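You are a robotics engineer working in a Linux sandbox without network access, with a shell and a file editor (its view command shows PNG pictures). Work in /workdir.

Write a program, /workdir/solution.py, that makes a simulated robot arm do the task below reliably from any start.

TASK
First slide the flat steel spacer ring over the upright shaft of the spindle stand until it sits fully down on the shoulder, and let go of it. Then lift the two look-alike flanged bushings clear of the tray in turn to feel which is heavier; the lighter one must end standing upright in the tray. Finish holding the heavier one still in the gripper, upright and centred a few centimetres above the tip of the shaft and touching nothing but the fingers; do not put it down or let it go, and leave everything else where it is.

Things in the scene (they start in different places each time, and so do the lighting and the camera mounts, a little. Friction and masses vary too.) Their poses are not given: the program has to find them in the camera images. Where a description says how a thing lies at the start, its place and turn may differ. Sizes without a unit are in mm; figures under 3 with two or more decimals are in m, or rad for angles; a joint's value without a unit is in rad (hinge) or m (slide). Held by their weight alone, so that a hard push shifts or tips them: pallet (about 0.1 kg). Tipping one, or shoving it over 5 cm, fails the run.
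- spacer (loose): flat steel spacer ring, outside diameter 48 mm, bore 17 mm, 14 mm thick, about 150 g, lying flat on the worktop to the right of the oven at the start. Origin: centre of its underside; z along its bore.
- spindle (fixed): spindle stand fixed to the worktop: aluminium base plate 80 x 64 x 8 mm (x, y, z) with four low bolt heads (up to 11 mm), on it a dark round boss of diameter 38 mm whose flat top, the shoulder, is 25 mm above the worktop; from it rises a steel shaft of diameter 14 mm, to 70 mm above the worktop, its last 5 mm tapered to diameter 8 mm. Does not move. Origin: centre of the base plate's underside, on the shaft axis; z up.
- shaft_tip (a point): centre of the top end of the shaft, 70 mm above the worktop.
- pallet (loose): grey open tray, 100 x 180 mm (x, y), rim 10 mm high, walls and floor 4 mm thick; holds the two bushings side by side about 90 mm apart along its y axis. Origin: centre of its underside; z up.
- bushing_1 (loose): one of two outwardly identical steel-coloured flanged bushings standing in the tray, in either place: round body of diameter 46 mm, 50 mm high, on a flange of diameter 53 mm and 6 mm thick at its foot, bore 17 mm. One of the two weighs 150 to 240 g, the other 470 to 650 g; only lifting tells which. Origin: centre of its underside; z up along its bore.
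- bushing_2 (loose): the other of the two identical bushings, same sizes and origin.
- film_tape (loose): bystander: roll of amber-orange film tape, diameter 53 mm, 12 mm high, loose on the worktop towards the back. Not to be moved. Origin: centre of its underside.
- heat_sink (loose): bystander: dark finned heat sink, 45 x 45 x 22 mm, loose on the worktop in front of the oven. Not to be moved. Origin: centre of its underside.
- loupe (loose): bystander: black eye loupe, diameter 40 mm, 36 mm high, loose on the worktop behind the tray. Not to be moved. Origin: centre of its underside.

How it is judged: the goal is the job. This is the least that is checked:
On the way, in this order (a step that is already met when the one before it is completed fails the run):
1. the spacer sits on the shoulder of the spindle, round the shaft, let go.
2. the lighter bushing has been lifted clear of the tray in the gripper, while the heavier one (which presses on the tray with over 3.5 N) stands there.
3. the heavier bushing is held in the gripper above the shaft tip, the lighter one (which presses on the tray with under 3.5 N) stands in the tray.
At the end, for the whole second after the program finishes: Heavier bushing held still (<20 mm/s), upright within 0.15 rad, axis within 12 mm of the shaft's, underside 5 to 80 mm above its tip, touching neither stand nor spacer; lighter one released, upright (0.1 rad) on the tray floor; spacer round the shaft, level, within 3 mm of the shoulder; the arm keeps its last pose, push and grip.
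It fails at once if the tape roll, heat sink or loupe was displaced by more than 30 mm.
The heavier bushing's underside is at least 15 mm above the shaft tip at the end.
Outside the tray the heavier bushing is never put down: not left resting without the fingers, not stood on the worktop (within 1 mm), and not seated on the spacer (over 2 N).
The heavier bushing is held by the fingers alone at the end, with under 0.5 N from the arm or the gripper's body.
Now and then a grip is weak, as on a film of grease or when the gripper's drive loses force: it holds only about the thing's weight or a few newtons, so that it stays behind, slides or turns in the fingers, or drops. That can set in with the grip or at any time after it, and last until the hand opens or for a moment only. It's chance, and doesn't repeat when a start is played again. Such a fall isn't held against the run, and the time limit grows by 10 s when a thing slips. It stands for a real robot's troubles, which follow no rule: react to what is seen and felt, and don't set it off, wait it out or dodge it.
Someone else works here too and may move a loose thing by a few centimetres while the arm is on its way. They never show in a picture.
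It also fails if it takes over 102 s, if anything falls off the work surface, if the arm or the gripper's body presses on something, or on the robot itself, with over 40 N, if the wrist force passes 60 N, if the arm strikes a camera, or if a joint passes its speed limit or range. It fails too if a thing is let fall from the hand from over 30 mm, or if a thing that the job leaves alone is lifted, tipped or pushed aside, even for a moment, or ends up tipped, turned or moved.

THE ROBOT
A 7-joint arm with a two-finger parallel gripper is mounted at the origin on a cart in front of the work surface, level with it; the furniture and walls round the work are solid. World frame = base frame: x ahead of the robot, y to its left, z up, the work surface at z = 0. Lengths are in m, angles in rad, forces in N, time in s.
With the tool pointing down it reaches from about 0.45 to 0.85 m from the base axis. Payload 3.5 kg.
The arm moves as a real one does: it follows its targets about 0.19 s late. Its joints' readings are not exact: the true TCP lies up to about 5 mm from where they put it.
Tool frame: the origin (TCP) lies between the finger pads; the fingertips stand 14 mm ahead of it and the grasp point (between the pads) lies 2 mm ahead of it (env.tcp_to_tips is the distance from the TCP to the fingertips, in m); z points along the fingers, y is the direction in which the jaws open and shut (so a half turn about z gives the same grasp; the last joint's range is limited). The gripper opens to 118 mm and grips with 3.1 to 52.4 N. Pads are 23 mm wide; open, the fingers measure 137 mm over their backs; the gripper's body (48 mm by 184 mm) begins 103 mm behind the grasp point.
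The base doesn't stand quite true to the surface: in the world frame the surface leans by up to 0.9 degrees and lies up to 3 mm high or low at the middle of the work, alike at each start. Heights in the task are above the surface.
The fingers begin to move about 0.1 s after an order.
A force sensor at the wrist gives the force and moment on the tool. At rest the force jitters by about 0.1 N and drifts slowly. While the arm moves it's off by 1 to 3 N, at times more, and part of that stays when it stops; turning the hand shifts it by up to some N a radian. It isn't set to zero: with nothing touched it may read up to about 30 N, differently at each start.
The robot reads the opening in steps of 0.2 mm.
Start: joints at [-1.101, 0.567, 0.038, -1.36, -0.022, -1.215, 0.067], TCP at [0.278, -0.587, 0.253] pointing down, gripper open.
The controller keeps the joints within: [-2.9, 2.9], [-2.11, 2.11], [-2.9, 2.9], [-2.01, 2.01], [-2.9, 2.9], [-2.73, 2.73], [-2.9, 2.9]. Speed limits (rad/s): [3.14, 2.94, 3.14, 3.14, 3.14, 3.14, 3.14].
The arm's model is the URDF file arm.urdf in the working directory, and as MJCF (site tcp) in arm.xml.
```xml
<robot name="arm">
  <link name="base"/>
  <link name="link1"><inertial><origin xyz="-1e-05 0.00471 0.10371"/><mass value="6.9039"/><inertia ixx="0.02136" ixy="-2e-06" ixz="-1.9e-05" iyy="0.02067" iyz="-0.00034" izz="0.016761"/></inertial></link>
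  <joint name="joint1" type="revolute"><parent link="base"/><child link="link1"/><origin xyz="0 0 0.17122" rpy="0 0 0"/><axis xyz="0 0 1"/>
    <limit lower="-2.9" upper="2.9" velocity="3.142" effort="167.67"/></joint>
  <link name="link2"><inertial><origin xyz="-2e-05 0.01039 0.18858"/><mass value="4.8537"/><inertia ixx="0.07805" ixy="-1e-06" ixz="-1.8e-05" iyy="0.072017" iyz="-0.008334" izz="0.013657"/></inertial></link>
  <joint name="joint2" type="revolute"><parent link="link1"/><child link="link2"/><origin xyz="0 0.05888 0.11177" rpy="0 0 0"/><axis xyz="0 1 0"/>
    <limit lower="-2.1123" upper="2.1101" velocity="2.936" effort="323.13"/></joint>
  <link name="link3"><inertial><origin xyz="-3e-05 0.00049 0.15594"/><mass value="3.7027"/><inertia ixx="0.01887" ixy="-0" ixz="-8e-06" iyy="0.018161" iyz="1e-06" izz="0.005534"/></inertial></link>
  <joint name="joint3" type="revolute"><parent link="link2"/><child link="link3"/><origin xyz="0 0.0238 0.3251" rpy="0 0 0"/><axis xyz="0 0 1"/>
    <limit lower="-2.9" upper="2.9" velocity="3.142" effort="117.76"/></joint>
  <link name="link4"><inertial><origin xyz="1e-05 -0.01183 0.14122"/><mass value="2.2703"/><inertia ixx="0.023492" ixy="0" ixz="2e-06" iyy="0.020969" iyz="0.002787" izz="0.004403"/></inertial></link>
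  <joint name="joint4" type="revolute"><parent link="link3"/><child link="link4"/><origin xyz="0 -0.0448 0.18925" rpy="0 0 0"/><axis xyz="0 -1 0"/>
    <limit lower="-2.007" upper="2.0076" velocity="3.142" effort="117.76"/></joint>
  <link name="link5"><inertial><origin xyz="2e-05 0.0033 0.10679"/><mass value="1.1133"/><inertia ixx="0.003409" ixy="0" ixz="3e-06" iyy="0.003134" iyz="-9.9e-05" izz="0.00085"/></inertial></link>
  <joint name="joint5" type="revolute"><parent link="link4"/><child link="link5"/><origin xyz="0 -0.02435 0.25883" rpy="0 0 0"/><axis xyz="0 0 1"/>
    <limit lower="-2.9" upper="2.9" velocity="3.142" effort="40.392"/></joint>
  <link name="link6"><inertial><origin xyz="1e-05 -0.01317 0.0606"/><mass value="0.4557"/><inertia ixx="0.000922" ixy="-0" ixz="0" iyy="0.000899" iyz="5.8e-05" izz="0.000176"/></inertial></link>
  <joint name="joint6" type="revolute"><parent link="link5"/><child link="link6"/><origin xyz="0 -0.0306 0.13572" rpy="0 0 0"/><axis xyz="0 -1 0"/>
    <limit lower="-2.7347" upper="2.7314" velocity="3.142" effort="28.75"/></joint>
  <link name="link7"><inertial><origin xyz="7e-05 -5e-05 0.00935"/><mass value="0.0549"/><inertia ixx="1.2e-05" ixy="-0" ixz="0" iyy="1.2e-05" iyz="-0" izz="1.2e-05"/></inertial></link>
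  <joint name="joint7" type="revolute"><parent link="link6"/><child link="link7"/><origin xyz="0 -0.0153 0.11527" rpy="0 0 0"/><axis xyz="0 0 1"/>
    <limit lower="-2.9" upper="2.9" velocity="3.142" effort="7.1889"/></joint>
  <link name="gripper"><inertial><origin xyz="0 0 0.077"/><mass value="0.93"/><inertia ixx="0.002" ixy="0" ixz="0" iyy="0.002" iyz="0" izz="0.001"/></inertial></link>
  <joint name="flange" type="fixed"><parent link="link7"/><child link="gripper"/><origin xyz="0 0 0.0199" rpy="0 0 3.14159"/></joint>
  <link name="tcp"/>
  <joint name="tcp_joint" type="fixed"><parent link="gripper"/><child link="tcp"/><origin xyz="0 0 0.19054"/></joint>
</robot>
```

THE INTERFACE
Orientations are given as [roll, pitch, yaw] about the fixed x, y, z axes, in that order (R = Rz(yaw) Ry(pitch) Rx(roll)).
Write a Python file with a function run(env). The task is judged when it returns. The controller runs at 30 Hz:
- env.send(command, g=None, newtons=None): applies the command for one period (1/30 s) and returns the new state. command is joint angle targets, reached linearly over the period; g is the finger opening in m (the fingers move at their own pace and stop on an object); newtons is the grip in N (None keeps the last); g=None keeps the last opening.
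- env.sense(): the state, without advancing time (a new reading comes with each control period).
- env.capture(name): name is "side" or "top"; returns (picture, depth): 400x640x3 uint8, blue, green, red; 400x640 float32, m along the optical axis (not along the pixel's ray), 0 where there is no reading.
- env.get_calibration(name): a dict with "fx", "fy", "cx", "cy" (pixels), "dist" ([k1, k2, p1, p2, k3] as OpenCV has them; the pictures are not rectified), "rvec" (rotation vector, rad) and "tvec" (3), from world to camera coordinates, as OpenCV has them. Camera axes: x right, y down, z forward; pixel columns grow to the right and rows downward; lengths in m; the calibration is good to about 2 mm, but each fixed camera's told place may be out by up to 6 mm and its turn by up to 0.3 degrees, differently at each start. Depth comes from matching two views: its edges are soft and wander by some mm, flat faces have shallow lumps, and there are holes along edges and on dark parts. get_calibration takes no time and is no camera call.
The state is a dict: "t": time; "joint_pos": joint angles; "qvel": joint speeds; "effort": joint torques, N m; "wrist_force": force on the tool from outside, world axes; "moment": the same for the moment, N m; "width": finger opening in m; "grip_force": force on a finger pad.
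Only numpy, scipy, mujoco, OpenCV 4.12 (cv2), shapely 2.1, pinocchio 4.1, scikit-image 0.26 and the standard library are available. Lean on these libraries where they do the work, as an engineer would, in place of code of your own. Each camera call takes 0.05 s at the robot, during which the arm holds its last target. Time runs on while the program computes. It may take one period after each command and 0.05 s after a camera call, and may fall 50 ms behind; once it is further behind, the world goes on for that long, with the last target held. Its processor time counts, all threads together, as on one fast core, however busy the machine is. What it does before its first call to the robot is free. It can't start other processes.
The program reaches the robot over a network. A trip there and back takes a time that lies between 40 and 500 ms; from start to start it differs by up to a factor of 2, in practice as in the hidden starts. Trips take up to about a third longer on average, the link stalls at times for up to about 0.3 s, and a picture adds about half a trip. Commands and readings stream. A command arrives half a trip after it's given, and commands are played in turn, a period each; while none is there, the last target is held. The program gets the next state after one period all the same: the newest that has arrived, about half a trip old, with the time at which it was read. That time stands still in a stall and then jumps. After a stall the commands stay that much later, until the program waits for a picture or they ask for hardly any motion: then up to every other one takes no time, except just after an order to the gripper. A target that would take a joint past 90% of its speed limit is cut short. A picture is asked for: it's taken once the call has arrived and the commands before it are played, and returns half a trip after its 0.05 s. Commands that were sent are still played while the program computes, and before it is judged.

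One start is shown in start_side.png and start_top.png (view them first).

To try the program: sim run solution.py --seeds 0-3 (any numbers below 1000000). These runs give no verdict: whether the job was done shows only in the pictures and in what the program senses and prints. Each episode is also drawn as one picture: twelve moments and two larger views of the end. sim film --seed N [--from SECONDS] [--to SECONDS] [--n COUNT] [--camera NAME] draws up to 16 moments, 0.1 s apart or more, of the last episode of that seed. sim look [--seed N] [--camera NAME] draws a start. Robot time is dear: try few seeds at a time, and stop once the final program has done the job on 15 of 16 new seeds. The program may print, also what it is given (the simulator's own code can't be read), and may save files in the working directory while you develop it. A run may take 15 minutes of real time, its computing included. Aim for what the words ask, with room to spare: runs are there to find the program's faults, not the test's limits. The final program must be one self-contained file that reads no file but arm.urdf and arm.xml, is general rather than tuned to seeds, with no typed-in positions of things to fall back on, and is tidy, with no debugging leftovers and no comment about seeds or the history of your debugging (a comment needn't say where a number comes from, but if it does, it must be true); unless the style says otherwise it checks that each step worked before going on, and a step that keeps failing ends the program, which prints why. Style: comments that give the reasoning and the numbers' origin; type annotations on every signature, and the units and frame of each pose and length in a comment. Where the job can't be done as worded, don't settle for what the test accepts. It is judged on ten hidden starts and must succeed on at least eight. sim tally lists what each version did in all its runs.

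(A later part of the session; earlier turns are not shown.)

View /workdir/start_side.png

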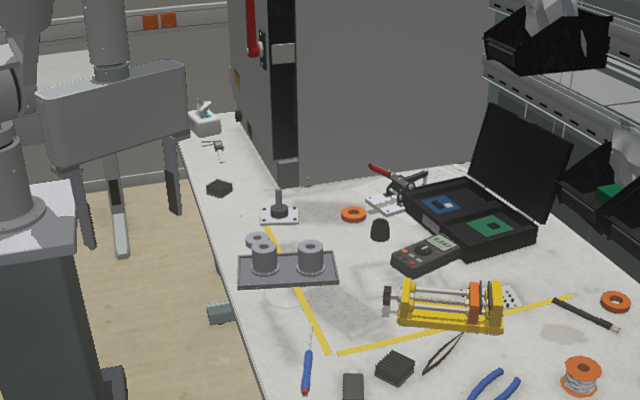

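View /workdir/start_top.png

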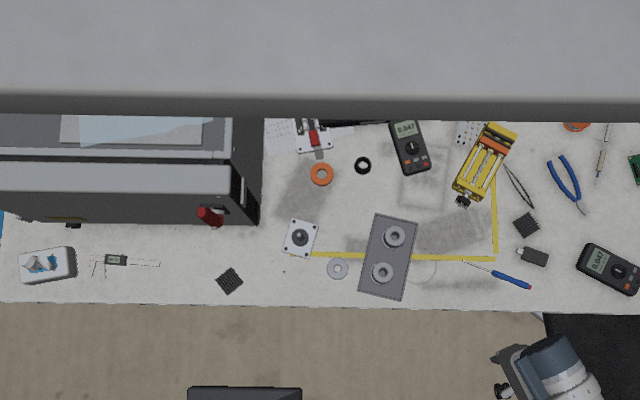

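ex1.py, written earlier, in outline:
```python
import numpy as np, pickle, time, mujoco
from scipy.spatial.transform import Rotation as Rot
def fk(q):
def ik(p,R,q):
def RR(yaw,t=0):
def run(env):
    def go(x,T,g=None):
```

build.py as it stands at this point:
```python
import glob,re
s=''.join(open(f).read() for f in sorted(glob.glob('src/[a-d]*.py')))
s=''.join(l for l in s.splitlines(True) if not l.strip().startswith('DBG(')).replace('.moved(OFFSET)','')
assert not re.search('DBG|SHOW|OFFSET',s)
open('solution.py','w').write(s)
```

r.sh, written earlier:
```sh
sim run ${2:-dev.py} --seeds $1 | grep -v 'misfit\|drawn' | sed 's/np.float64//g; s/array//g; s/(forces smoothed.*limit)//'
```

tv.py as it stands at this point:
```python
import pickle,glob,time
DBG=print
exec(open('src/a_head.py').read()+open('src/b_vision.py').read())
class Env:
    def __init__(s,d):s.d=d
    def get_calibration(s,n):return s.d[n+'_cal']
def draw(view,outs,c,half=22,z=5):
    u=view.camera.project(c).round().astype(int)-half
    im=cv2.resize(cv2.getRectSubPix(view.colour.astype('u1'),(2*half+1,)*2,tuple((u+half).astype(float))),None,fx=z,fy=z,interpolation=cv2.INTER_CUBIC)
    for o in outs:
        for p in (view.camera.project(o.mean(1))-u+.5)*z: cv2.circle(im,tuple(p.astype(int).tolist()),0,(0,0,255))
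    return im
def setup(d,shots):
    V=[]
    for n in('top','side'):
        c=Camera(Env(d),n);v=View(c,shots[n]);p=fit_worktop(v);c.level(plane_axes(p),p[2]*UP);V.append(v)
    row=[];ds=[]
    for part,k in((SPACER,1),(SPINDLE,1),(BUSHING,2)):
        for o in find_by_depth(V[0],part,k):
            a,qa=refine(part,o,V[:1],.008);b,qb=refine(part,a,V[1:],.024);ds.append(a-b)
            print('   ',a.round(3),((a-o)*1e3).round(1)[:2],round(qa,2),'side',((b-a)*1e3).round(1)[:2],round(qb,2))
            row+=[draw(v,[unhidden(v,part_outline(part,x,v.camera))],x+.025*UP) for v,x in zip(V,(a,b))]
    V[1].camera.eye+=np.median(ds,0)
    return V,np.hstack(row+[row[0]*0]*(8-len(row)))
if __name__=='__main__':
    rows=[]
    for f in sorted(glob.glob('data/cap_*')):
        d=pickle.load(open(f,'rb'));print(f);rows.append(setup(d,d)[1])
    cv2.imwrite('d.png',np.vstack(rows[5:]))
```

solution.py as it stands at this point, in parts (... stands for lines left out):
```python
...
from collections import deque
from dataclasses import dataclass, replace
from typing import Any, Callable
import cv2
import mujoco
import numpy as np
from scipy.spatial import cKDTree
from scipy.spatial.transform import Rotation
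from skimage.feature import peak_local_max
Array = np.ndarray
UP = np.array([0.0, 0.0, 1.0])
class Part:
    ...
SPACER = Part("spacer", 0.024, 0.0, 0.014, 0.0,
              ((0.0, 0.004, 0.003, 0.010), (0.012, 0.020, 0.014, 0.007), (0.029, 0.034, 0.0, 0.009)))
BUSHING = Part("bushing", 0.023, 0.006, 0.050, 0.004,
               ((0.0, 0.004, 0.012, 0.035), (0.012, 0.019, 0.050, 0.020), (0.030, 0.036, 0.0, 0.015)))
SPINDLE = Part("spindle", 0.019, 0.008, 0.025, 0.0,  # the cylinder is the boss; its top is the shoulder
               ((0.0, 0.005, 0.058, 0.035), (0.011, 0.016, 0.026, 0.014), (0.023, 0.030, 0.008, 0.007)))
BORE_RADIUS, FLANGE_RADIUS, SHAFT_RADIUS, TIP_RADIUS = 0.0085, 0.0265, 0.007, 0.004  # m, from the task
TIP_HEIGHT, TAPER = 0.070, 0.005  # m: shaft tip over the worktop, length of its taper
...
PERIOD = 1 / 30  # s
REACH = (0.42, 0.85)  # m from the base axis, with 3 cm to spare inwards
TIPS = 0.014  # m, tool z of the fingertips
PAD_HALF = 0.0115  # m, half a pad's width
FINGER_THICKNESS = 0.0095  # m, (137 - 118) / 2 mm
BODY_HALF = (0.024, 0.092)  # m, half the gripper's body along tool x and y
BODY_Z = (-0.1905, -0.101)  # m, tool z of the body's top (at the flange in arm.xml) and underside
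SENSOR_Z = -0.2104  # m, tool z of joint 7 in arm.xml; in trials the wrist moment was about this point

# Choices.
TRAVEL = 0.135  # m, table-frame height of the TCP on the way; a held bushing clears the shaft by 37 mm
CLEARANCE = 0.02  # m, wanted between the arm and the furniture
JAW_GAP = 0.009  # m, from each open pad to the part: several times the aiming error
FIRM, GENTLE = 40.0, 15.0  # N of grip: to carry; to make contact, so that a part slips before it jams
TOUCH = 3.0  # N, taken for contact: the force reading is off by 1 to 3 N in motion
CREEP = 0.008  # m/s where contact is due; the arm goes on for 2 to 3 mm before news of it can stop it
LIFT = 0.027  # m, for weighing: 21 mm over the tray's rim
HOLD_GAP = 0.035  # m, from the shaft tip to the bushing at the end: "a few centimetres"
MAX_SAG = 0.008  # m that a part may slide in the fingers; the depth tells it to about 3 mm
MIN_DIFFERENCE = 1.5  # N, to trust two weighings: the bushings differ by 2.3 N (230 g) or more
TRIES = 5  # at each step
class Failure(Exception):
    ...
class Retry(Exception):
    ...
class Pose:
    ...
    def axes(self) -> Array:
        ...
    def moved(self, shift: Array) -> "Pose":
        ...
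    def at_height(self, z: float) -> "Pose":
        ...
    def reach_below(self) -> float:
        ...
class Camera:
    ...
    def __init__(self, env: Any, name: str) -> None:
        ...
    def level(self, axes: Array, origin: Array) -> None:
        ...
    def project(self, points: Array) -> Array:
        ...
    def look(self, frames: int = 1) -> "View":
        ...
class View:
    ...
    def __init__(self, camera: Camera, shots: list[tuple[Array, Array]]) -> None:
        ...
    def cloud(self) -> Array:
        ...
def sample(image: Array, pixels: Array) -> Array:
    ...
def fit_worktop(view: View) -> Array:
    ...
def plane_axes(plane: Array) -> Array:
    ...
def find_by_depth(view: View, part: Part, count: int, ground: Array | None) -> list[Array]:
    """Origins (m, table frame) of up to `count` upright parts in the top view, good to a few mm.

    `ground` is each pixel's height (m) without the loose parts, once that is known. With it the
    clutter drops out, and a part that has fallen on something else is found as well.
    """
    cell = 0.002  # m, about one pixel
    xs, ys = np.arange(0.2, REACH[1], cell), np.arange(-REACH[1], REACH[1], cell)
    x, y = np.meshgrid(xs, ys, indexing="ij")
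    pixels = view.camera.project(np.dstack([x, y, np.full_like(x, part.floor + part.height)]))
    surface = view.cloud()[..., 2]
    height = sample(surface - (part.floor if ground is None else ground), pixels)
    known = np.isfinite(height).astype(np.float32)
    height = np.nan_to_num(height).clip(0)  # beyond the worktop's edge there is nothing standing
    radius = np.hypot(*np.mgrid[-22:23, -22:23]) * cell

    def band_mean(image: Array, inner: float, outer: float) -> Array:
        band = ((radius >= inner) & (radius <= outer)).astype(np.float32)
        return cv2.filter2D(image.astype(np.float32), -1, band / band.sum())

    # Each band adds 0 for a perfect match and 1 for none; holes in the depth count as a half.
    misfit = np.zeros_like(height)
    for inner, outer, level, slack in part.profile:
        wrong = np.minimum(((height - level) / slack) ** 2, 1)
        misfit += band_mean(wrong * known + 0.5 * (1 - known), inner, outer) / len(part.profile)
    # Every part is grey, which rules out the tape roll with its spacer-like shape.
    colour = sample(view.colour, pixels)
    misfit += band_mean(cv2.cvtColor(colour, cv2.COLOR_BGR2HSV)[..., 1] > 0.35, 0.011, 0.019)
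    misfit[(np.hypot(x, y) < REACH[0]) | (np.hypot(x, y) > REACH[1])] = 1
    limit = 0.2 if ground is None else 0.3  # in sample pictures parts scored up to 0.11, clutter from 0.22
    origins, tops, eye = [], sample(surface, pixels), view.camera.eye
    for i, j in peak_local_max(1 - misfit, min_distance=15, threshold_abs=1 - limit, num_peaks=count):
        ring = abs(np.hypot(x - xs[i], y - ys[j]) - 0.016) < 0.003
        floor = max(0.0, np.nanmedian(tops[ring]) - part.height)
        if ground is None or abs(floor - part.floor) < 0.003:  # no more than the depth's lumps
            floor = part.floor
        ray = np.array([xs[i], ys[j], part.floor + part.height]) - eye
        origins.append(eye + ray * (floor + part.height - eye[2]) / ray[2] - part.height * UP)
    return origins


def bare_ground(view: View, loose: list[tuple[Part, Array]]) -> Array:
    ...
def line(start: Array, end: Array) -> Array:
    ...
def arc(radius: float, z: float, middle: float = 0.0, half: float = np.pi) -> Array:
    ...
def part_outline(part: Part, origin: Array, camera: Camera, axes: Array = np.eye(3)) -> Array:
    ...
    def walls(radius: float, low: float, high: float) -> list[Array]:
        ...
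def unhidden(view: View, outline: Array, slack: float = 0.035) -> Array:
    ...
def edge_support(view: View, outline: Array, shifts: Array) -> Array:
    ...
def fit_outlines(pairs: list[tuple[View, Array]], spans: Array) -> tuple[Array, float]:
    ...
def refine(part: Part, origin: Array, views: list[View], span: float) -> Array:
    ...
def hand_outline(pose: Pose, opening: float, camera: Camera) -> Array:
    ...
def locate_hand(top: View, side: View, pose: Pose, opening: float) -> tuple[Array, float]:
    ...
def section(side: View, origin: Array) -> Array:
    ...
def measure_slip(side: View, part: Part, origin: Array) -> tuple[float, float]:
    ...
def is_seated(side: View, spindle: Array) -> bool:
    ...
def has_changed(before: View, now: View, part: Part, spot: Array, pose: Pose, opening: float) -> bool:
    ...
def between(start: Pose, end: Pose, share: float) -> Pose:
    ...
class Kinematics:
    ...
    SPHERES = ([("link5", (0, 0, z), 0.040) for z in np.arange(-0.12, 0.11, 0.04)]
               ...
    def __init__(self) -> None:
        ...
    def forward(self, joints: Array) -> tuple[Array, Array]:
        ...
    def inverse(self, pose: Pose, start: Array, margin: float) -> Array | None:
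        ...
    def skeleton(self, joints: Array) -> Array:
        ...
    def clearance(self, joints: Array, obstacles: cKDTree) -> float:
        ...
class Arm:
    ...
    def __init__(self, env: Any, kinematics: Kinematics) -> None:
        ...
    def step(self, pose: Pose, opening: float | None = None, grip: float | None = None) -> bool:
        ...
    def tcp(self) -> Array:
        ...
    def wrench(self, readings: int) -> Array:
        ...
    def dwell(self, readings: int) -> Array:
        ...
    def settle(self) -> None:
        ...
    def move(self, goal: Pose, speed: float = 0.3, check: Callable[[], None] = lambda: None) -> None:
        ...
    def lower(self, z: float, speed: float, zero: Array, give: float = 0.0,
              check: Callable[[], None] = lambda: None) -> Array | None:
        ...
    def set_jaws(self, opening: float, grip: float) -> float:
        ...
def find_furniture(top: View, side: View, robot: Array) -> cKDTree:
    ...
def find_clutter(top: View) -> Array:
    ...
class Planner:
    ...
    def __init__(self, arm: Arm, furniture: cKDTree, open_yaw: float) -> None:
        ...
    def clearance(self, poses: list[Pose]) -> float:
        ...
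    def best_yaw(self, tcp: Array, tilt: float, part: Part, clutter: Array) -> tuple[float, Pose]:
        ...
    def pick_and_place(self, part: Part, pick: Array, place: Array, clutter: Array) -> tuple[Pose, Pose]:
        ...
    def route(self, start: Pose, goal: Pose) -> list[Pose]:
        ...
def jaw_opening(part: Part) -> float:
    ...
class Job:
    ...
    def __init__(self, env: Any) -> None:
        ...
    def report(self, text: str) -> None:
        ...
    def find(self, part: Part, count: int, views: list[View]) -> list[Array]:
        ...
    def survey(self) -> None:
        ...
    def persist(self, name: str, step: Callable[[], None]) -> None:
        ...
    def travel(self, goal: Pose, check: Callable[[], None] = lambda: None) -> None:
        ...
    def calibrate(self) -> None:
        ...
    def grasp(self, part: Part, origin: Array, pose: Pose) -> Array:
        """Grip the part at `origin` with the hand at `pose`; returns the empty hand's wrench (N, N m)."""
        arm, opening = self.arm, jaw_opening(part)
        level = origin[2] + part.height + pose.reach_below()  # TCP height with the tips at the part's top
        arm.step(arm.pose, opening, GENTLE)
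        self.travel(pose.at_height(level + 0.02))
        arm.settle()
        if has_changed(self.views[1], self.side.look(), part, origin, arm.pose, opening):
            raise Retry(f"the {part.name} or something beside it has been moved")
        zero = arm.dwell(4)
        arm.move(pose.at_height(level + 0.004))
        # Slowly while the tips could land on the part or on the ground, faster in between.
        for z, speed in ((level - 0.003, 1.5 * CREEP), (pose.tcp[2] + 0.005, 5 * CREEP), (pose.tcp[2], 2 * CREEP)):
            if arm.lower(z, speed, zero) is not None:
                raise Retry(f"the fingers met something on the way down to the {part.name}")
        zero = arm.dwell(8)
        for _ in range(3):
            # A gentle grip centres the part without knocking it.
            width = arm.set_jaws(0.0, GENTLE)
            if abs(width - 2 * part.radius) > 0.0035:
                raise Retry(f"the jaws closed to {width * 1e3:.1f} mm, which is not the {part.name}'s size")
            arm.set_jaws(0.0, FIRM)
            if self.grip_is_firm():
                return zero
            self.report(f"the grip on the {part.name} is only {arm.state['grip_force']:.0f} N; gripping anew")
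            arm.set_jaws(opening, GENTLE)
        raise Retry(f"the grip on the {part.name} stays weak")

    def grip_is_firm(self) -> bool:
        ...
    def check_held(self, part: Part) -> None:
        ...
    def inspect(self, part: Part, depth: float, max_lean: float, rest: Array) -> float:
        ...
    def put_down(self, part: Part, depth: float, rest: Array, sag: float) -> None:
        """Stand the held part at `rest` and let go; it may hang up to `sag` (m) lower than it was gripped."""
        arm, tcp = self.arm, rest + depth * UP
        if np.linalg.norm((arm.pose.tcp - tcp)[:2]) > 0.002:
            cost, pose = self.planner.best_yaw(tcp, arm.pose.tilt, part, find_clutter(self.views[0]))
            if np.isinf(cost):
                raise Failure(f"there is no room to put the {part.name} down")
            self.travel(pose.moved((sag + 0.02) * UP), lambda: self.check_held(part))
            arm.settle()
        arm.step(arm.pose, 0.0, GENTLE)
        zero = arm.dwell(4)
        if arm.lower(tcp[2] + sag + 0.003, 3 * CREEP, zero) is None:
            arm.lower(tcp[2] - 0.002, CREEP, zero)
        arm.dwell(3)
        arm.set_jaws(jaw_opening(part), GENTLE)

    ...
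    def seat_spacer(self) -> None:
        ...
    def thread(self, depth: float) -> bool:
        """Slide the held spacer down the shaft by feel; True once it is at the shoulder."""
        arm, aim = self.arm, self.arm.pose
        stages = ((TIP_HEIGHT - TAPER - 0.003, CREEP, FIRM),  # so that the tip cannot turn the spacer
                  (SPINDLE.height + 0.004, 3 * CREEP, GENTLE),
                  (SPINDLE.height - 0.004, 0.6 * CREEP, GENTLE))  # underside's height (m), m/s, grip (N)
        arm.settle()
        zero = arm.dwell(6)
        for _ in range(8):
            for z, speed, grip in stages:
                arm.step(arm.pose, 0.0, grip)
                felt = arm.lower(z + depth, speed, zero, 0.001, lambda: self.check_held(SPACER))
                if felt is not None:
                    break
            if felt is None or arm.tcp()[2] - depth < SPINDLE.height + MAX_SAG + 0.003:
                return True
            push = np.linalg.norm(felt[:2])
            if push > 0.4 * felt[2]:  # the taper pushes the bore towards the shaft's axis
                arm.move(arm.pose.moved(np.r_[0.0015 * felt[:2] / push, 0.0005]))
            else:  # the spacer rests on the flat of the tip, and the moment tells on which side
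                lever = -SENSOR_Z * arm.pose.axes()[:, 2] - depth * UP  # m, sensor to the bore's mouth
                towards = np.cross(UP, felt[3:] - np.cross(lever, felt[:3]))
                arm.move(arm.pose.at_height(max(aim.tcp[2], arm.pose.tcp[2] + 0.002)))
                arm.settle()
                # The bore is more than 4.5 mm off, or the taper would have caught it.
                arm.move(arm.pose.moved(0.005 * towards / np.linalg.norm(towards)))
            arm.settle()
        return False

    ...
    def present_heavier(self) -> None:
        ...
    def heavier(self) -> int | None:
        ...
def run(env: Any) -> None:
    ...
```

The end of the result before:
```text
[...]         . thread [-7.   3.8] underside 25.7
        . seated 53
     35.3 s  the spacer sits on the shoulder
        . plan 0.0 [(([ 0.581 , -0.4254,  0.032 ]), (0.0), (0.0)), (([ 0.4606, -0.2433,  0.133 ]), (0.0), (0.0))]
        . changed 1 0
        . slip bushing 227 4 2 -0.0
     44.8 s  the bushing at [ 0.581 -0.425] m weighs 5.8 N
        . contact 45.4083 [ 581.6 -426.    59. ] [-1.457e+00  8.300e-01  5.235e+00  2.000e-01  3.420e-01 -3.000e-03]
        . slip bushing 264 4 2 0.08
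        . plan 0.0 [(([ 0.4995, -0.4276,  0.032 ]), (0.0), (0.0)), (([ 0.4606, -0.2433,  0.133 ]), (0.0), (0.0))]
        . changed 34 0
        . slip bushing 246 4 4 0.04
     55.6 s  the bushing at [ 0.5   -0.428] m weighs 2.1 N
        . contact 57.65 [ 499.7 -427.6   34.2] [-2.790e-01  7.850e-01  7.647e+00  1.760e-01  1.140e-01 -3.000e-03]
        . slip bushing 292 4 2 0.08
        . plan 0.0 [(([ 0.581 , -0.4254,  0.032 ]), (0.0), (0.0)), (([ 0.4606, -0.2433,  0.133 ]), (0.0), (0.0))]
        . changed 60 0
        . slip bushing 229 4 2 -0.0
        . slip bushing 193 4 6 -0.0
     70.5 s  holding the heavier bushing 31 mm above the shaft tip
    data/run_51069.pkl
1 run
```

```bash
cd /workdir; python - <<'E'
import pickle,numpy as np
from ex1 import fk
for n,a,b in(('51069',44.6,46.1),('51069',55.5,57.9),('81746',45.2,47.5)):
  L=pickle.load(open('data/run_%s.pkl'%n,'rb'))['log'];f0=L[0][3]['wrist_force'][2];print(n)
  for i,(q,g,N,s) in enumerate(L):
    if a<s['t']<b and (N or a<45 or i%3==0):print('%.2f'%s['t'],g,N,'z%.1f w%.1f grip%.1f Fz%.1f'%(fk(s['joint_pos'])[0][2]*1e3,s['width']*1e3,s['grip_force'],s['wrist_force'][2]-f0))
E
sim tally
```

```text
51069
44.62 None None z57.9 w44.3 grip39.9 Fz-5.8
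44.65 None None z57.9 w44.3 grip39.9 Fz-5.8
44.69 None None z57.9 w44.3 grip39.9 Fz-6.0
44.73 None None z57.9 w44.3 grip39.9 Fz-5.8
44.76 None None z57.9 w44.3 grip39.9 Fz-5.8
44.78 0.0 15.0 z57.9 w44.3 grip39.9 Fz-5.9
44.83 None None z57.9 w44.3 grip39.9 Fz-5.9
44.86 None None z57.9 w44.3 grip39.9 Fz-5.8
44.88 None None z57.9 w44.9 grip14.9 Fz-5.0
44.92 None None z58.0 w44.7 grip14.9 Fz-5.3
44.95 None None z58.0 w44.3 grip14.9 Fz-4.9
44.99 None None z58.0 w42.8 grip15.3 Fz-4.3
45.02 None None z58.0 w42.4 grip14.9 Fz-5.2
45.05 None None z58.0 w42.2 grip14.9 Fz-5.3
45.08 None None z58.1 w42.0 grip14.9 Fz-3.2
45.12 None None z58.2 w42.0 grip14.9 Fz-3.7
45.16 None None z58.1 w42.0 grip14.9 Fz-3.6
45.19 None None z58.2 w42.0 grip14.9 Fz-3.3
45.23 None None z58.2 w42.0 grip14.9 Fz-3.4
45.25 None None z58.2 w42.0 grip14.9 Fz-3.5
45.28 None None z58.1 w42.0 grip14.9 Fz-3.4
45.32 None None z58.2 w42.0 grip14.9 Fz-3.3
45.36 None None z58.2 w42.0 grip15.0 Fz-3.0
45.39 None None z58.1 w42.0 grip15.0 Fz2.5
45.41 None None z58.0 w42.0 grip15.1 Fz4.8
45.45 None None z57.4 w42.0 grip15.1 Fz6.8
45.48 None None z56.6 w42.2 grip15.1 Fz7.0
45.52 None None z55.8 w42.2 grip15.1 Fz6.9
45.54 0.064 15.0 z55.1 w42.2 grip15.1 Fz6.4
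45.58 None None z54.8 w42.2 grip15.0 Fz2.7
45.62 None None z54.8 w42.2 grip15.0 Fz2.8
45.65 None None z54.8 w42.2 grip15.0 Fz3.3
45.68 None None z54.8 w42.2 grip15.0 Fz3.3
45.73 None None z54.8 w42.2 grip15.0 Fz2.7
45.76 None None z54.8 w44.9 grip0.0 Fz-0.5
45.79 None None z55.0 w50.0 grip0.0 Fz-0.0
45.83 None None z55.3 w56.4 grip0.0 Fz-0.5
45.85 None None z55.6 w59.6 grip0.0 Fz-0.4
45.88 None None z56.0 w61.7 grip0.0 Fz-0.3
45.92 None None z56.5 w63.0 grip0.0 Fz-0.5
45.96 None None z57.0 w63.6 grip0.0 Fz-0.2
45.98 None None z57.2 w63.6 grip0.0 Fz-0.3
46.02 None None z57.5 w63.8 grip0.0 Fz-0.1
46.06 None None z57.8 w64.0 grip0.0 Fz0.0
46.09 None None z58.0 w64.0 grip0.0 Fz-0.1
51069
55.58 None None z57.2 w43.2 grip40.0 Fz-2.2
55.62 0.0 15.0 z57.2 w43.2 grip40.0 Fz-2.3
55.68 None None z57.2 w43.2 grip40.0 Fz-2.2
55.77 None None z57.4 w43.5 grip15.0 Fz-2.4
55.87 None None z57.5 w43.5 grip15.0 Fz-2.4
55.98 None None z57.5 w43.5 grip15.0 Fz-2.3
56.08 None None z57.5 w43.5 grip15.0 Fz-2.5
56.18 None None z57.5 w43.5 grip15.0 Fz-1.4
56.28 None None z55.4 w43.5 grip15.0 Fz-2.0
56.38 None None z51.9 w43.5 grip15.0 Fz-2.3
56.48 None None z48.8 w43.5 grip15.0 Fz-2.3
56.58 None None z45.0 w43.5 grip15.0 Fz-2.2
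56.67 None None z42.3 w43.5 grip15.0 Fz-2.0
56.78 None None z39.5 w43.5 grip15.0 Fz-2.3
56.88 None None z37.0 w43.5 grip15.0 Fz-2.2
56.98 None None z35.6 w43.5 grip15.0 Fz-2.5
57.08 None None z35.1 w43.5 grip15.0 Fz-2.2
57.18 None None z35.0 w43.5 grip15.0 Fz-2.1
57.27 None None z34.8 w43.5 grip15.0 Fz-2.1
57.38 None None z34.2 w43.5 grip15.0 Fz-1.9
57.48 None None z33.4 w43.5 grip15.0 Fz-2.2
57.58 None None z32.5 w43.5 grip15.0 Fz2.7
57.67 None None z32.4 w43.5 grip15.1 Fz9.0
57.77 0.064 15.0 z32.3 w43.5 grip15.2 Fz15.4
57.88 None None z32.4 w43.5 grip15.2 Fz15.3
81746
45.28 None None z57.4 w43.0 grip40.0 Fz-2.0
45.33 0.0 15.0 z57.5 w43.0 grip40.0 Fz-2.1
45.40 None None z57.4 w43.0 grip40.0 Fz-2.1
45.48 None None z57.5 w43.5 grip15.0 Fz-2.1
45.60 None None z57.4 w43.5 grip15.0 Fz-2.2
45.70 None None z57.4 w43.5 grip15.0 Fz-2.0
45.78 None None z57.5 w43.5 grip15.0 Fz-2.2
45.89 None None z57.5 w43.5 grip15.0 Fz-2.2
46.00 None None z56.6 w43.5 grip15.0 Fz-1.6
46.10 None None z53.3 w43.5 grip15.0 Fz-2.2
46.20 None None z49.7 w43.5 grip15.0 Fz-2.1
46.29 None None z47.0 w43.5 grip15.0 Fz-1.8
46.38 None None z44.3 w43.5 grip15.0 Fz-2.1
46.49 None None z41.0 w43.5 grip15.0 Fz-1.5
46.59 None None z38.3 w43.5 grip15.0 Fz-1.9
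46.70 None None z35.6 w43.5 grip15.0 Fz-2.1
46.80 None None z34.2 w43.5 grip15.0 Fz-2.0
46.90 None None z33.8 w43.5 grip15.0 Fz-2.0
47.00 None None z33.7 w43.5 grip15.0 Fz-1.0
47.10 None None z33.7 w43.5 grip15.0 Fz-0.3
47.20 None None z33.6 w43.5 grip15.1 Fz8.4
47.29 None None z33.5 w43.5 grip15.2 Fz13.4
47.33 0.064 15.0 z33.5 w43.5 grip15.2 Fz15.3
47.39 None None z33.5 w43.5 grip15.2 Fz16.0
version 1, cap.py: 8 runs, on seeds 0-7; peak wrist force 0 N, highest fall 0 mm, largest shift of a thing to be left alone 0 mm
version 2, ex1.py: 1 runs, on seeds 0; peak wrist force 1 N, highest fall 0 mm, largest shift of a thing to be left alone 0 mm
version 3, cap.py: 5 runs, on seeds 14,20,23,25-26; peak wrist force 0 N, highest fall 0 mm, largest shift of a thing to be left alone 0 mm
version 4, dev.py: 1 runs, on seeds 0; peak wrist force 1 N, highest fall 0 mm, largest shift of a thing to be left alone 0 mm
version 5, dev.py: 4 runs, on seeds 0-3; peak wrist force 20 N, highest fall 0 mm, largest shift of a thing to be left alone 0 mm
version 6, ex2.py: 1 runs, on seeds 0; peak wrist force 1 N, highest fall 0 mm, largest shift of a thing to be left alone 0 mm
version 7, dev.py: 4 runs, on seeds 0-1,6-7; peak wrist force 28 N, highest fall 0 mm, largest shift of a thing to be left alone 0 mm
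version 8, dev.py: 2 runs, on seeds 4-5; peak wrist force 20 N, highest fall 0 mm, largest shift of a thing to be left alone 0 mm
version 9, dev_a.py: 1 runs, on seeds 8; peak wrist force 23 N, highest fall 0 mm, largest shift of a thing to be left alone 0 mm
version 10, dev_b.py: 1 runs, on seeds 9; peak wrist force 14 N, highest fall 69 mm, largest shift of a thing to be left alone 0 mm
version 11, dev_a.py: 1 runs, on seeds 20; peak wrist force 16 N, highest fall 0 mm, largest shift of a thing to be left alone 0 mm
The program as it stands hasn't run.
```

```bash
cd /workdir; python - <<'E'
s=open('src/d_job.py').read()
s=s.replace('''        arm.step(arm.pose, 0.0, GENTLE)
        zero = arm.dwell(4)
        if arm.lower(tcp[2] + sag + 0.003, 3 * CREEP, zero) is None:
            arm.lower(tcp[2] - 0.002, CREEP, zero)''','''        zero = arm.dwell(4)
        if arm.lower(tcp[2] + sag + 0.002, 2 * CREEP, zero) is None:
            arm.lower(tcp[2] - 0.002, 0.7 * CREEP, zero)''')
s=s.replace("                  (SPINDLE.height + 0.004, 3 * CREEP, GENTLE),","                  (SPINDLE.height + 0.015, 3 * CREEP, FIRM),\n                  (SPINDLE.height + 0.003, 3 * CREEP, GENTLE),  # it may hang lower than thought")
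open('src/d_job.py','w').write(s)
s=open('src/a_head.py').read()
s=s.replace("FIRM, GENTLE = 40.0, 15.0  # N of grip: to carry; to make contact, so that a part slips before it jams","FIRM = 30.0  # N of grip to carry: at a friction of 0.5 it holds over four times the heaviest part\nGENTLE = 15.0  # N of grip to close on a part, and to seat the spacer, which then slips before it jams")
open('src/a_head.py','w').write(s)
s=open('src/b_vision.py').read()
s=s.replace("    limit = 0.2 if ground is None else 0.3  # in sample pictures parts scored up to 0.11, clutter from 0.22","    # In sample pictures the parts scored up to 0.11; the rest from 0.22, or from 0.27 with the ground known.\n    limit = 0.2 if ground is None else 0.24")
open('src/b_vision.py','w').write(s)
E
cat src/*.py > dev.py; python build.py; awk 'length>120' solution.py; cat solution.py | sed -n 1,345p
```

```bash
cd /workdir; sh r.sh 100-103 solution.py
```

```text
"""Seat the spacer on the spindle, weigh both bushings, and hold the heavier one over the shaft.

Lengths are in m, angles in rad, forces in N and times in s. The frames are:
  base frame   the robot's, as its joint readings have it;
  table frame  z = 0 on the worktop, x and y as the top camera sees them; all planning is done in it;
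  tool frame   origin at the TCP, z along the fingers, y along the jaws' travel.

Cameras and joints are each out by more than the 1.5 mm of play between bore and shaft, so the
program ties the side camera to the top one by the parts, and the arm to both by its own gripper.
"""
from collections import deque
from dataclasses import dataclass, replace
from typing import Any, Callable

import cv2
import mujoco
import numpy as np
from scipy.spatial import cKDTree
from scipy.spatial.transform import Rotation
from skimage.feature import peak_local_max

Array = np.ndarray
UP = np.array([0.0, 0.0, 1.0])


@dataclass(frozen=True)
class Part:
    """A round part. Sizes are in m, from the task; heights count from its own underside."""

    name: str
    radius: float  # of the main cylinder
    foot: float  # where that cylinder begins
    height: float  # where it ends
    floor: float  # table-frame height of the underside at the start
    # Bands seen from above: inner radius, outer radius, height, tolerance.
    # They keep a few mm from the rims, where the depth is smeared.
    profile: tuple[tuple[float, float, float, float], ...]


SPACER = Part("spacer", 0.024, 0.0, 0.014, 0.0,
              ((0.0, 0.004, 0.003, 0.010), (0.012, 0.020, 0.014, 0.007), (0.029, 0.034, 0.0, 0.009)))
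BUSHING = Part("bushing", 0.023, 0.006, 0.050, 0.004,
               ((0.0, 0.004, 0.012, 0.035), (0.012, 0.019, 0.050, 0.020), (0.030, 0.036, 0.0, 0.015)))
SPINDLE = Part("spindle", 0.019, 0.008, 0.025, 0.0,  # the cylinder is the boss; its top is the shoulder
               ((0.0, 0.005, 0.058, 0.035), (0.011, 0.016, 0.026, 0.014), (0.023, 0.030, 0.008, 0.007)))
BORE_RADIUS, FLANGE_RADIUS, SHAFT_RADIUS, TIP_RADIUS = 0.0085, 0.0265, 0.007, 0.004  # m, from the task
TIP_HEIGHT, TAPER = 0.070, 0.005  # m: shaft tip over the worktop, length of its taper

# The robot, from its description unless noted.
PERIOD = 1 / 30  # s
REACH = (0.42, 0.85)  # m from the base axis, with 3 cm to spare inwards
TIPS = 0.014  # m, tool z of the fingertips
PAD_HALF = 0.0115  # m, half a pad's width
FINGER_THICKNESS = 0.0095  # m, (137 - 118) / 2 mm
BODY_HALF = (0.024, 0.092)  # m, half the gripper's body along tool x and y
BODY_Z = (-0.1905, -0.101)  # m, tool z of the body's top (at the flange in arm.xml) and underside
SENSOR_Z = -0.2104  # m, tool z of joint 7 in arm.xml; in trials the wrist moment was about this point

# Choices.
TRAVEL = 0.135  # m, table-frame height of the TCP on the way; a held bushing clears the shaft by 37 mm
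CLEARANCE = 0.02  # m, wanted between the arm and the furniture
JAW_GAP = 0.009  # m, from each open pad to the part: several times the aiming error
FIRM = 30.0  # N of grip to carry: at a friction of 0.5 it holds over four times the heaviest part
GENTLE = 15.0  # N of grip to close on a part, and to seat the spacer, which then slips before it jams
TOUCH = 3.0  # N, taken for contact: the force reading is off by 1 to 3 N in motion
CREEP = 0.008  # m/s where contact is due; the arm goes on for 2 to 3 mm before news of it can stop it
LIFT = 0.027  # m, for weighing: 21 mm over the tray's rim
HOLD_GAP = 0.035  # m, from the shaft tip to the bushing at the end: "a few centimetres"
MAX_SAG = 0.008  # m that a part may slide in the fingers; the depth tells it to about 3 mm
MIN_DIFFERENCE = 1.5  # N, to trust two weighings: the bushings differ by 2.3 N (230 g) or more
TRIES = 5  # at each step


class Failure(Exception):
    """A step cannot be done; the program ends and prints the reason."""


class Retry(Exception):
    """A try did not work; nothing hangs in the hand, so it may open and try again."""


@dataclass(frozen=True)
class Pose:
    """A pose of the tool in the table frame, with the jaws' travel always level."""

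    tcp: Array  # m
    yaw: float  # rad, bearing of tool y
    tilt: float = 0.0  # rad about tool y, 0 pointing down; the pads stay upright whatever it is

    def axes(self) -> Array:
        c, s, ct, st = np.cos(self.yaw), np.sin(self.yaw), np.cos(self.tilt), np.sin(self.tilt)
        return np.array([[-s * ct, c, -s * st], [c * ct, s, c * st], [st, 0, -ct]])

    def moved(self, shift: Array) -> "Pose":
        return replace(self, tcp=self.tcp + shift)

    def at_height(self, z: float) -> "Pose":
        return self.moved((z - self.tcp[2]) * UP)

    def reach_below(self) -> float:
        """How far (m) the lowest corner of the fingertips lies below the TCP."""
        return TIPS * np.cos(self.tilt) + PAD_HALF * abs(np.sin(self.tilt))


# ---------------------------------------------------------------- cameras


class Camera:
    """A fixed camera. Its pose refers to the base frame until `level` is called."""

    def __init__(self, env: Any, name: str) -> None:
        cal = env.get_calibration(name)
        self.env, self.name = env, name
        self.K = np.array([[cal["fx"], 0, cal["cx"]], [0, cal["fy"], cal["cy"]], [0, 0, 1.0]])
        self.dist = np.array(cal["dist"], float)
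        self.R = Rotation.from_rotvec(np.ravel(cal["rvec"]).copy()).as_matrix()  # to camera axes
        self.eye = -self.R.T @ np.ravel(cal["tvec"])  # m, optical centre
        pixels = np.dstack(np.meshgrid(np.arange(640.0), np.arange(400.0))).reshape(-1, 1, 2)
        flat = cv2.undistortPoints(pixels, self.K, self.dist).reshape(400, 640, 2)
        self.rays = np.dstack([flat, np.ones((400, 640))])  # camera frame, per m of depth

    def level(self, axes: Array, origin: Array) -> None:
        """Refer the pose to the worktop, whose axes and origin (m) are given in the base frame."""
        self.R, self.eye = self.R @ axes, axes.T @ (self.eye - origin)

    def project(self, points: Array) -> Array:
        """Pixels (column, row) of points (m, table frame), for an array of any shape."""
        local = (points - self.eye) @ self.R.T
        x, y = local[..., 0] / local[..., 2], local[..., 1] / local[..., 2]
        k1, k2, p1, p2, k3 = self.dist
        r2 = x * x + y * y
        gain = 1 + r2 * (k1 + r2 * (k2 + r2 * k3)) + 2 * (p1 * y + p2 * x)
        return np.stack([x * gain + p2 * r2, y * gain + p1 * r2], -1) * self.K.diagonal()[:2] + self.K[:2, 2]

    def look(self, frames: int = 1) -> "View":
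        return View(self, [self.env.capture(self.name) for _ in range(frames)])


class View:
    """The mean of a few pictures of a still scene from one camera."""

    def __init__(self, camera: Camera, shots: list[tuple[Array, Array]]) -> None:
        self.camera = camera
        self.colour = np.mean([picture for picture, _ in shots], 0, dtype=np.float32)
        depths = np.array([depth for _, depth in shots])
        count = (depths > 0).sum(0)
        self.depth = np.where(count > 0, depths.sum(0) / np.maximum(count, 1), np.nan).astype(np.float32)  # m
        # Gradients of log brightness are the same in shadow as in light.
        log = cv2.GaussianBlur(np.log(self.colour.mean(2) + 20), (0, 0), 0.5)
        self.gradient = np.dstack([cv2.Scharr(log, -1, 1, 0), cv2.Scharr(log, -1, 0, 1)]) / 32

    def cloud(self) -> Array:
        """A point (m, in the frame of the camera's pose) for each pixel; NaN in the holes."""
        return (self.camera.rays * self.depth[..., None]) @ self.camera.R + self.camera.eye


def sample(image: Array, pixels: Array) -> Array:
    """Interpolate an image at a 2-D array of pixels (column, row)."""
    return cv2.remap(image.astype(np.float32, copy=False), pixels.astype(np.float32), None, cv2.INTER_LINEAR)


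def fit_worktop(view: View) -> Array:
    """(a, b, c) of the worktop z = a x + b y + c (m, base frame as this camera sees it)."""
    points = view.cloud()[::2, ::2].reshape(-1, 3)
    reach = np.hypot(points[:, 0], points[:, 1])
    points = points[(reach > REACH[0]) & (reach < REACH[1]) & (abs(points[:, 2]) < 0.03)]
    design = np.c_[points[:, :2], np.ones(len(points))]
    plane = np.array([0, 0, np.median(points[:, 2])])
    for band in (0.010, 0.006, 0.004, 0.004, 0.004):  # m; narrows to about twice the depth noise
        near = abs(design @ plane - points[:, 2]) < band
        plane = np.linalg.lstsq(design[near], points[near, 2], rcond=None)[0]
    return plane


def plane_axes(plane: Array) -> Array:
    """Base-frame axes of the table frame for a nearly level plane (a, b, c)."""
    return Rotation.from_rotvec([plane[1], -plane[0], 0]).as_matrix()


# ---------------------------------------------------------------- finding parts by depth


def find_by_depth(view: View, part: Part, count: int, ground: Array | None) -> list[Array]:
    """Origins (m, table frame) of up to `count` upright parts in the top view, good to a few mm.

    `ground` is each pixel's height (m) without the loose parts, once that is known. With it the
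    clutter drops out, and a part that has fallen on something else is found as well.
    """
    cell = 0.002  # m, about one pixel
    xs, ys = np.arange(0.2, REACH[1], cell), np.arange(-REACH[1], REACH[1], cell)
    x, y = np.meshgrid(xs, ys, indexing="ij")
    pixels = view.camera.project(np.dstack([x, y, np.full_like(x, part.floor + part.height)]))
    surface = view.cloud()[..., 2]
    height = sample(surface - (part.floor if ground is None else ground), pixels)
    known = np.isfinite(height).astype(np.float32)
    height = np.nan_to_num(height).clip(0)  # beyond the worktop's edge there is nothing standing
    radius = np.hypot(*np.mgrid[-22:23, -22:23]) * cell

    def band_mean(image: Array, inner: float, outer: float) -> Array:
        band = ((radius >= inner) & (radius <= outer)).astype(np.float32)
        return cv2.filter2D(image.astype(np.float32), -1, band / band.sum())

    # Each band adds 0 for a perfect match and 1 for none; holes in the depth count as a half.
    misfit = np.zeros_like(height)
    for inner, outer, level, slack in part.profile:
        wrong = np.minimum(((height - level) / slack) ** 2, 1)
        misfit += band_mean(wrong * known + 0.5 * (1 - known), inner, outer) / len(part.profile)
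    # Every part is grey, which rules out the tape roll with its spacer-like shape.
    colour = sample(view.colour, pixels)
    misfit += band_mean(cv2.cvtColor(colour, cv2.COLOR_BGR2HSV)[..., 1] > 0.35, 0.011, 0.019)
    misfit[(np.hypot(x, y) < REACH[0]) | (np.hypot(x, y) > REACH[1])] = 1
    # In sample pictures the parts scored up to 0.11; the rest from 0.22, or from 0.27 with the ground known.
    limit = 0.2 if ground is None else 0.24
    origins, tops, eye = [], sample(surface, pixels), view.camera.eye
    for i, j in peak_local_max(1 - misfit, min_distance=15, threshold_abs=1 - limit, num_peaks=count):
        ring = abs(np.hypot(x - xs[i], y - ys[j]) - 0.016) < 0.003
        floor = max(0.0, np.nanmedian(tops[ring]) - part.height)
        if ground is None or abs(floor - part.floor) < 0.003:  # no more than the depth's lumps
            floor = part.floor
        ray = np.array([xs[i], ys[j], part.floor + part.height]) - eye
        origins.append(eye + ray * (floor + part.height - eye[2]) / ray[2] - part.height * UP)
    return origins


def bare_ground(view: View, loose: list[tuple[Part, Array]]) -> Array:
    """Height (m, table frame) of each pixel of the top view, with the parts at these origins left out."""
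    cloud = np.nan_to_num(view.cloud())
    ground = cloud[..., 2].clip(0).astype(np.float32)
    for part, origin in loose:
        centre = view.camera.project(origin + part.height / 2 * UP).round().astype(int).tolist()
        cv2.circle(ground, centre, 14, part.floor, -1)  # pixels, about 30 mm: the part and its smear
    return ground


# ---------------------------------------------------------------- refining poses on colour edges
# An outline is an (n, 2, 3) array of short line pieces (m, table frame), about a pixel long.


def line(start: Array, end: Array) -> Array:
    points = np.linspace(start, end, int(np.linalg.norm(np.subtract(end, start)) / 0.002) + 2)
    return np.stack([points[:-1], points[1:]], 1)


def arc(radius: float, z: float, middle: float = 0.0, half: float = np.pi) -> Array:
    """Outline of a level arc about the z axis (m), `half` rad to each side of the bearing `middle`."""
    angle = middle + np.linspace(-half, half, int(radius * half / 0.001) + 2)
    points = np.c_[radius * np.cos(angle), radius * np.sin(angle), np.full_like(angle, z)]
    return np.stack([points[:-1], points[1:]], 1)


def part_outline(part: Part, origin: Array, camera: Camera, axes: Array = np.eye(3)) -> Array:
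    """The edges that a part at `origin` (m, table frame) turns towards a camera."""
    sight = axes.T @ (camera.eye - origin)
    bearing = np.arctan2(sight[1], sight[0])
    across = np.array([-np.sin(bearing), np.cos(bearing), 0])
    oblique = np.hypot(sight[0], sight[1]) > 0.5 * sight[2]

    def walls(radius: float, low: float, high: float) -> list[Array]:
        sides = [line(s * radius * across + low * UP, s * radius * across + high * UP) for s in (-1, 1)]
        return sides + [arc(radius, low, bearing, np.pi / 2)]

    if oblique:
        pieces = [arc(part.radius, part.height), *walls(part.radius, part.foot, part.height)]
        if part is SPINDLE:
            pieces += walls(SHAFT_RADIUS, part.height, TIP_HEIGHT - TAPER)
        else:
            pieces.append(arc(BORE_RADIUS, part.height))
        if part is BUSHING:
            pieces += [arc(FLANGE_RADIUS, part.foot, bearing, 2.0), arc(FLANGE_RADIUS, 0, bearing, np.pi / 2)]
    elif part is SPINDLE:  # the dark boss and its wall are one blot, with the bright tip in it
        pieces = [arc(part.radius, part.height, bearing + np.pi, np.pi / 2),
                  arc(part.radius, part.foot, bearing, np.pi / 2), arc(TIP_RADIUS, TIP_HEIGHT)]
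    else:
        pieces = [arc(part.radius, part.height), arc(BORE_RADIUS, part.height)]
    return np.concatenate(pieces) @ axes.T + origin


def unhidden(view: View, outline: Array, slack: float = 0.035) -> Array:
    """Drop the pieces that lie more than `slack` (m) behind what the camera sees there."""
    middle = outline.mean(1)
    seen = sample(view.depth, view.camera.project(middle)[None])[0]
    return outline[~(seen < (middle - view.camera.eye) @ view.camera.R[2] - slack)]


def edge_support(view: View, outline: Array, shifts: Array) -> Array:
    """For each shift (m, table frame), how many of the outline's pieces lie on an edge."""
    if not len(outline):
        return np.zeros(len(shifts))
    ends = view.camera.project(outline)
    along = ends[:, 1] - ends[:, 0]
    along = (along / np.linalg.norm(along, axis=1, keepdims=True).clip(1e-9)).astype(np.float32)
    middle = outline.mean(1)
    pixels = view.camera.project(middle)
    # Over a few centimetres the projection is linear.
    slope = np.stack([(view.camera.project(middle + 1e-3 * e) - pixels) / 1e-3 for e in np.eye(3)])
    gradient = sample(view.gradient, pixels + np.tensordot(shifts, slope, 1))
    over = abs(gradient[..., 0] * along[:, 1] - gradient[..., 1] * along[:, 0])
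    aslant = abs(gradient[..., 0] * along[:, 0] + gradient[..., 1] * along[:, 1])
    strength = (over - 0.5 * aslant).clip(0)
    # Saturating at a few per cent of contrast a pixel keeps hard shadows from outvoting faint rims.
    return (strength / (strength + 0.04)).sum(1)


def fit_outlines(pairs: list[tuple[View, Array]], spans: Array) -> tuple[Array, float]:
    """Shift (m, table frame) that lays outlines on their views' edges, and its quality (0 to 1).

    Each row of `spans` (m, table frame) is a direction to search and the distance to either side.
    """
    lengths = np.linalg.norm(spans, axis=1)
    directions, best = spans / lengths[:, None], np.zeros(3)
    for step in (0.0015, 0.0005, 0.0002):  # m, from just under a pixel to a tenth of one
        ticks = [np.arange(-n, n + 1) * step for n in np.ceil(lengths / step)]
        shifts = best + np.stack(np.meshgrid(*ticks), -1).reshape(-1, len(spans)) @ directions
        support = sum(edge_support(view, outline, shifts) for view, outline in pairs)
        best, lengths = shifts[np.argmax(support)], np.full(len(spans), step)
    return best, float(support.max() / max(1, sum(len(outline) for _, outline in pairs)))


def refine(part: Part, origin: Array, views: list[View], span: float) -> Array:
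    """Origin (m, table frame) of an upright part that stands within `span` (m) of a guess."""
    pairs = [(view, unhidden(view, part_outline(part, origin, view.camera))) for view in views]
    peak, _ = fit_outlines(pairs, span * np.eye(3)[:2])
    # A wall seen edge-on is a hairline with an edge on either side, which splits the peak in two.
    ticks = np.arange(-10, 11) * 0.0005
    shifts = peak + np.stack(np.meshgrid(ticks, ticks, [0]), -1).reshape(-1, 3)
    support = sum(edge_support(view, outline, shifts) for view, outline in pairs)
    return origin + np.average(shifts, 0, (support - 0.8 * support.max()).clip(1e-9))


def hand_outline(pose: Pose, opening: float, camera: Camera) -> Array:
    """Edges of the gripper's top face and, seen from the side, of the fingers `opening` (m) apart."""
    eye = pose.axes().T @ (camera.eye - pose.tcp)  # m, tool frame, like the pieces below
    (hx, hy), corner = BODY_HALF, 0.012
    pieces = [line([s * hx, t * 0.035, BODY_Z[0]], [s * hx, t * (hy - corner), BODY_Z[0]])
              for s in (-1, 1) for t in (-1, 1)]
    pieces += [line([corner - hx, s * hy, BODY_Z[0]], [hx - corner, s * hy, BODY_Z[0]]) for s in (-1, 1)]
    if camera.name == "side":
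        near = np.sign(eye[0]) * PAD_HALF
        for s in (-1, 1):
            inner, outer = s * opening / 2, s * (opening / 2 + FINGER_THICKNESS)
            shown = min((inner, outer), key=lambda y: abs(y - eye[1]))
            pieces += [line([x, y, TIPS - 0.045], [x, y, TIPS - 0.002])
                       for x, y in ((near, inner), (near, outer), (-near, shown))]
            # The short edges at the tip are the ones that tell its height, so they count thrice.
            pieces += 3 * [line([near, inner, TIPS], [near, outer, TIPS])]
```

```text
seed 100: ran (60.12 s, 0.89 s of it while the program computed)
  peaks : {'wrist_N': 10.55, 'joint_speed': 0.49}
  printed:
      4.3 s  the cameras see the hand [ -2.5 -10.1   1.4] mm from its readings
     20.9 s  the spacer sits on the shoulder
     30.0 s  the bushing at [ 0.571 -0.442] m weighs 5.9 N
     42.9 s  the bushing at [ 0.486 -0.422] m weighs 1.8 N
     58.7 s  holding the heavier bushing 35 mm above the shaft tip
seed 101: ran (47.03 s, 0.99 s of it while the program computed)
  peaks : {'wrist_N': 11.11, 'joint_speed': 0.47}
  printed:
      4.5 s  the cameras see the hand [ 1.3 -1.6 -0.1] mm from its readings
     20.8 s  the spacer sits on the shoulder
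     29.9 s  the bushing at [ 0.593 -0.348] m weighs 2.1 N
     42.8 s  the bushing at [ 0.514 -0.368] m weighs 6.1 N
     45.6 s  holding the heavier bushing 33 mm above the shaft tip
seed 102: ran (92.17 s, 1.16 s of it while the program computed)
  peaks : {'wrist_N': 10.41, 'joint_speed': 0.48}; upsets: ['spacer was moved 26 mm at 2.7 s']
  printed:
      4.3 s  the cameras see the hand [6.5 2.5 2.8] mm from its readings
      7.6 s  seating the spacer: the spacer or something beside it has been moved
     29.8 s  the spacer sits on the shoulder
     38.8 s  the bushing at [ 0.47  -0.407] m weighs 5.4 N
     51.6 s  the bushing at [ 0.56  -0.407] m weighs 1.8 N
     74.4 s  fetching the heavier bushing: the bushing slid 2 mm and turned -0.15 rad in the fingers
     90.8 s  holding the heavier bushing 33 mm above the shaft tip
seed 103: ran (56.34 s, 1.11 s of it while the program computed)
  peaks : {'wrist_N': 11.05, 'joint_speed': 0.46}; upsets: ['spacer was moved 18 mm at 5.5 s']
  printed:
      4.2 s  the cameras see the hand [0.4 8.5 7.6] mm from its readings
      7.9 s  seating the spacer: the spacer or something beside it has been moved
     30.2 s  the spacer sits on the shoulder
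     39.3 s  the bushing at [ 0.499 -0.421] m weighs 2.2 N
     52.4 s  the bushing at [ 0.582 -0.397] m weighs 5.5 N
     55.0 s  holding the heavier bushing 35 mm above the shaft tip
4 run
```

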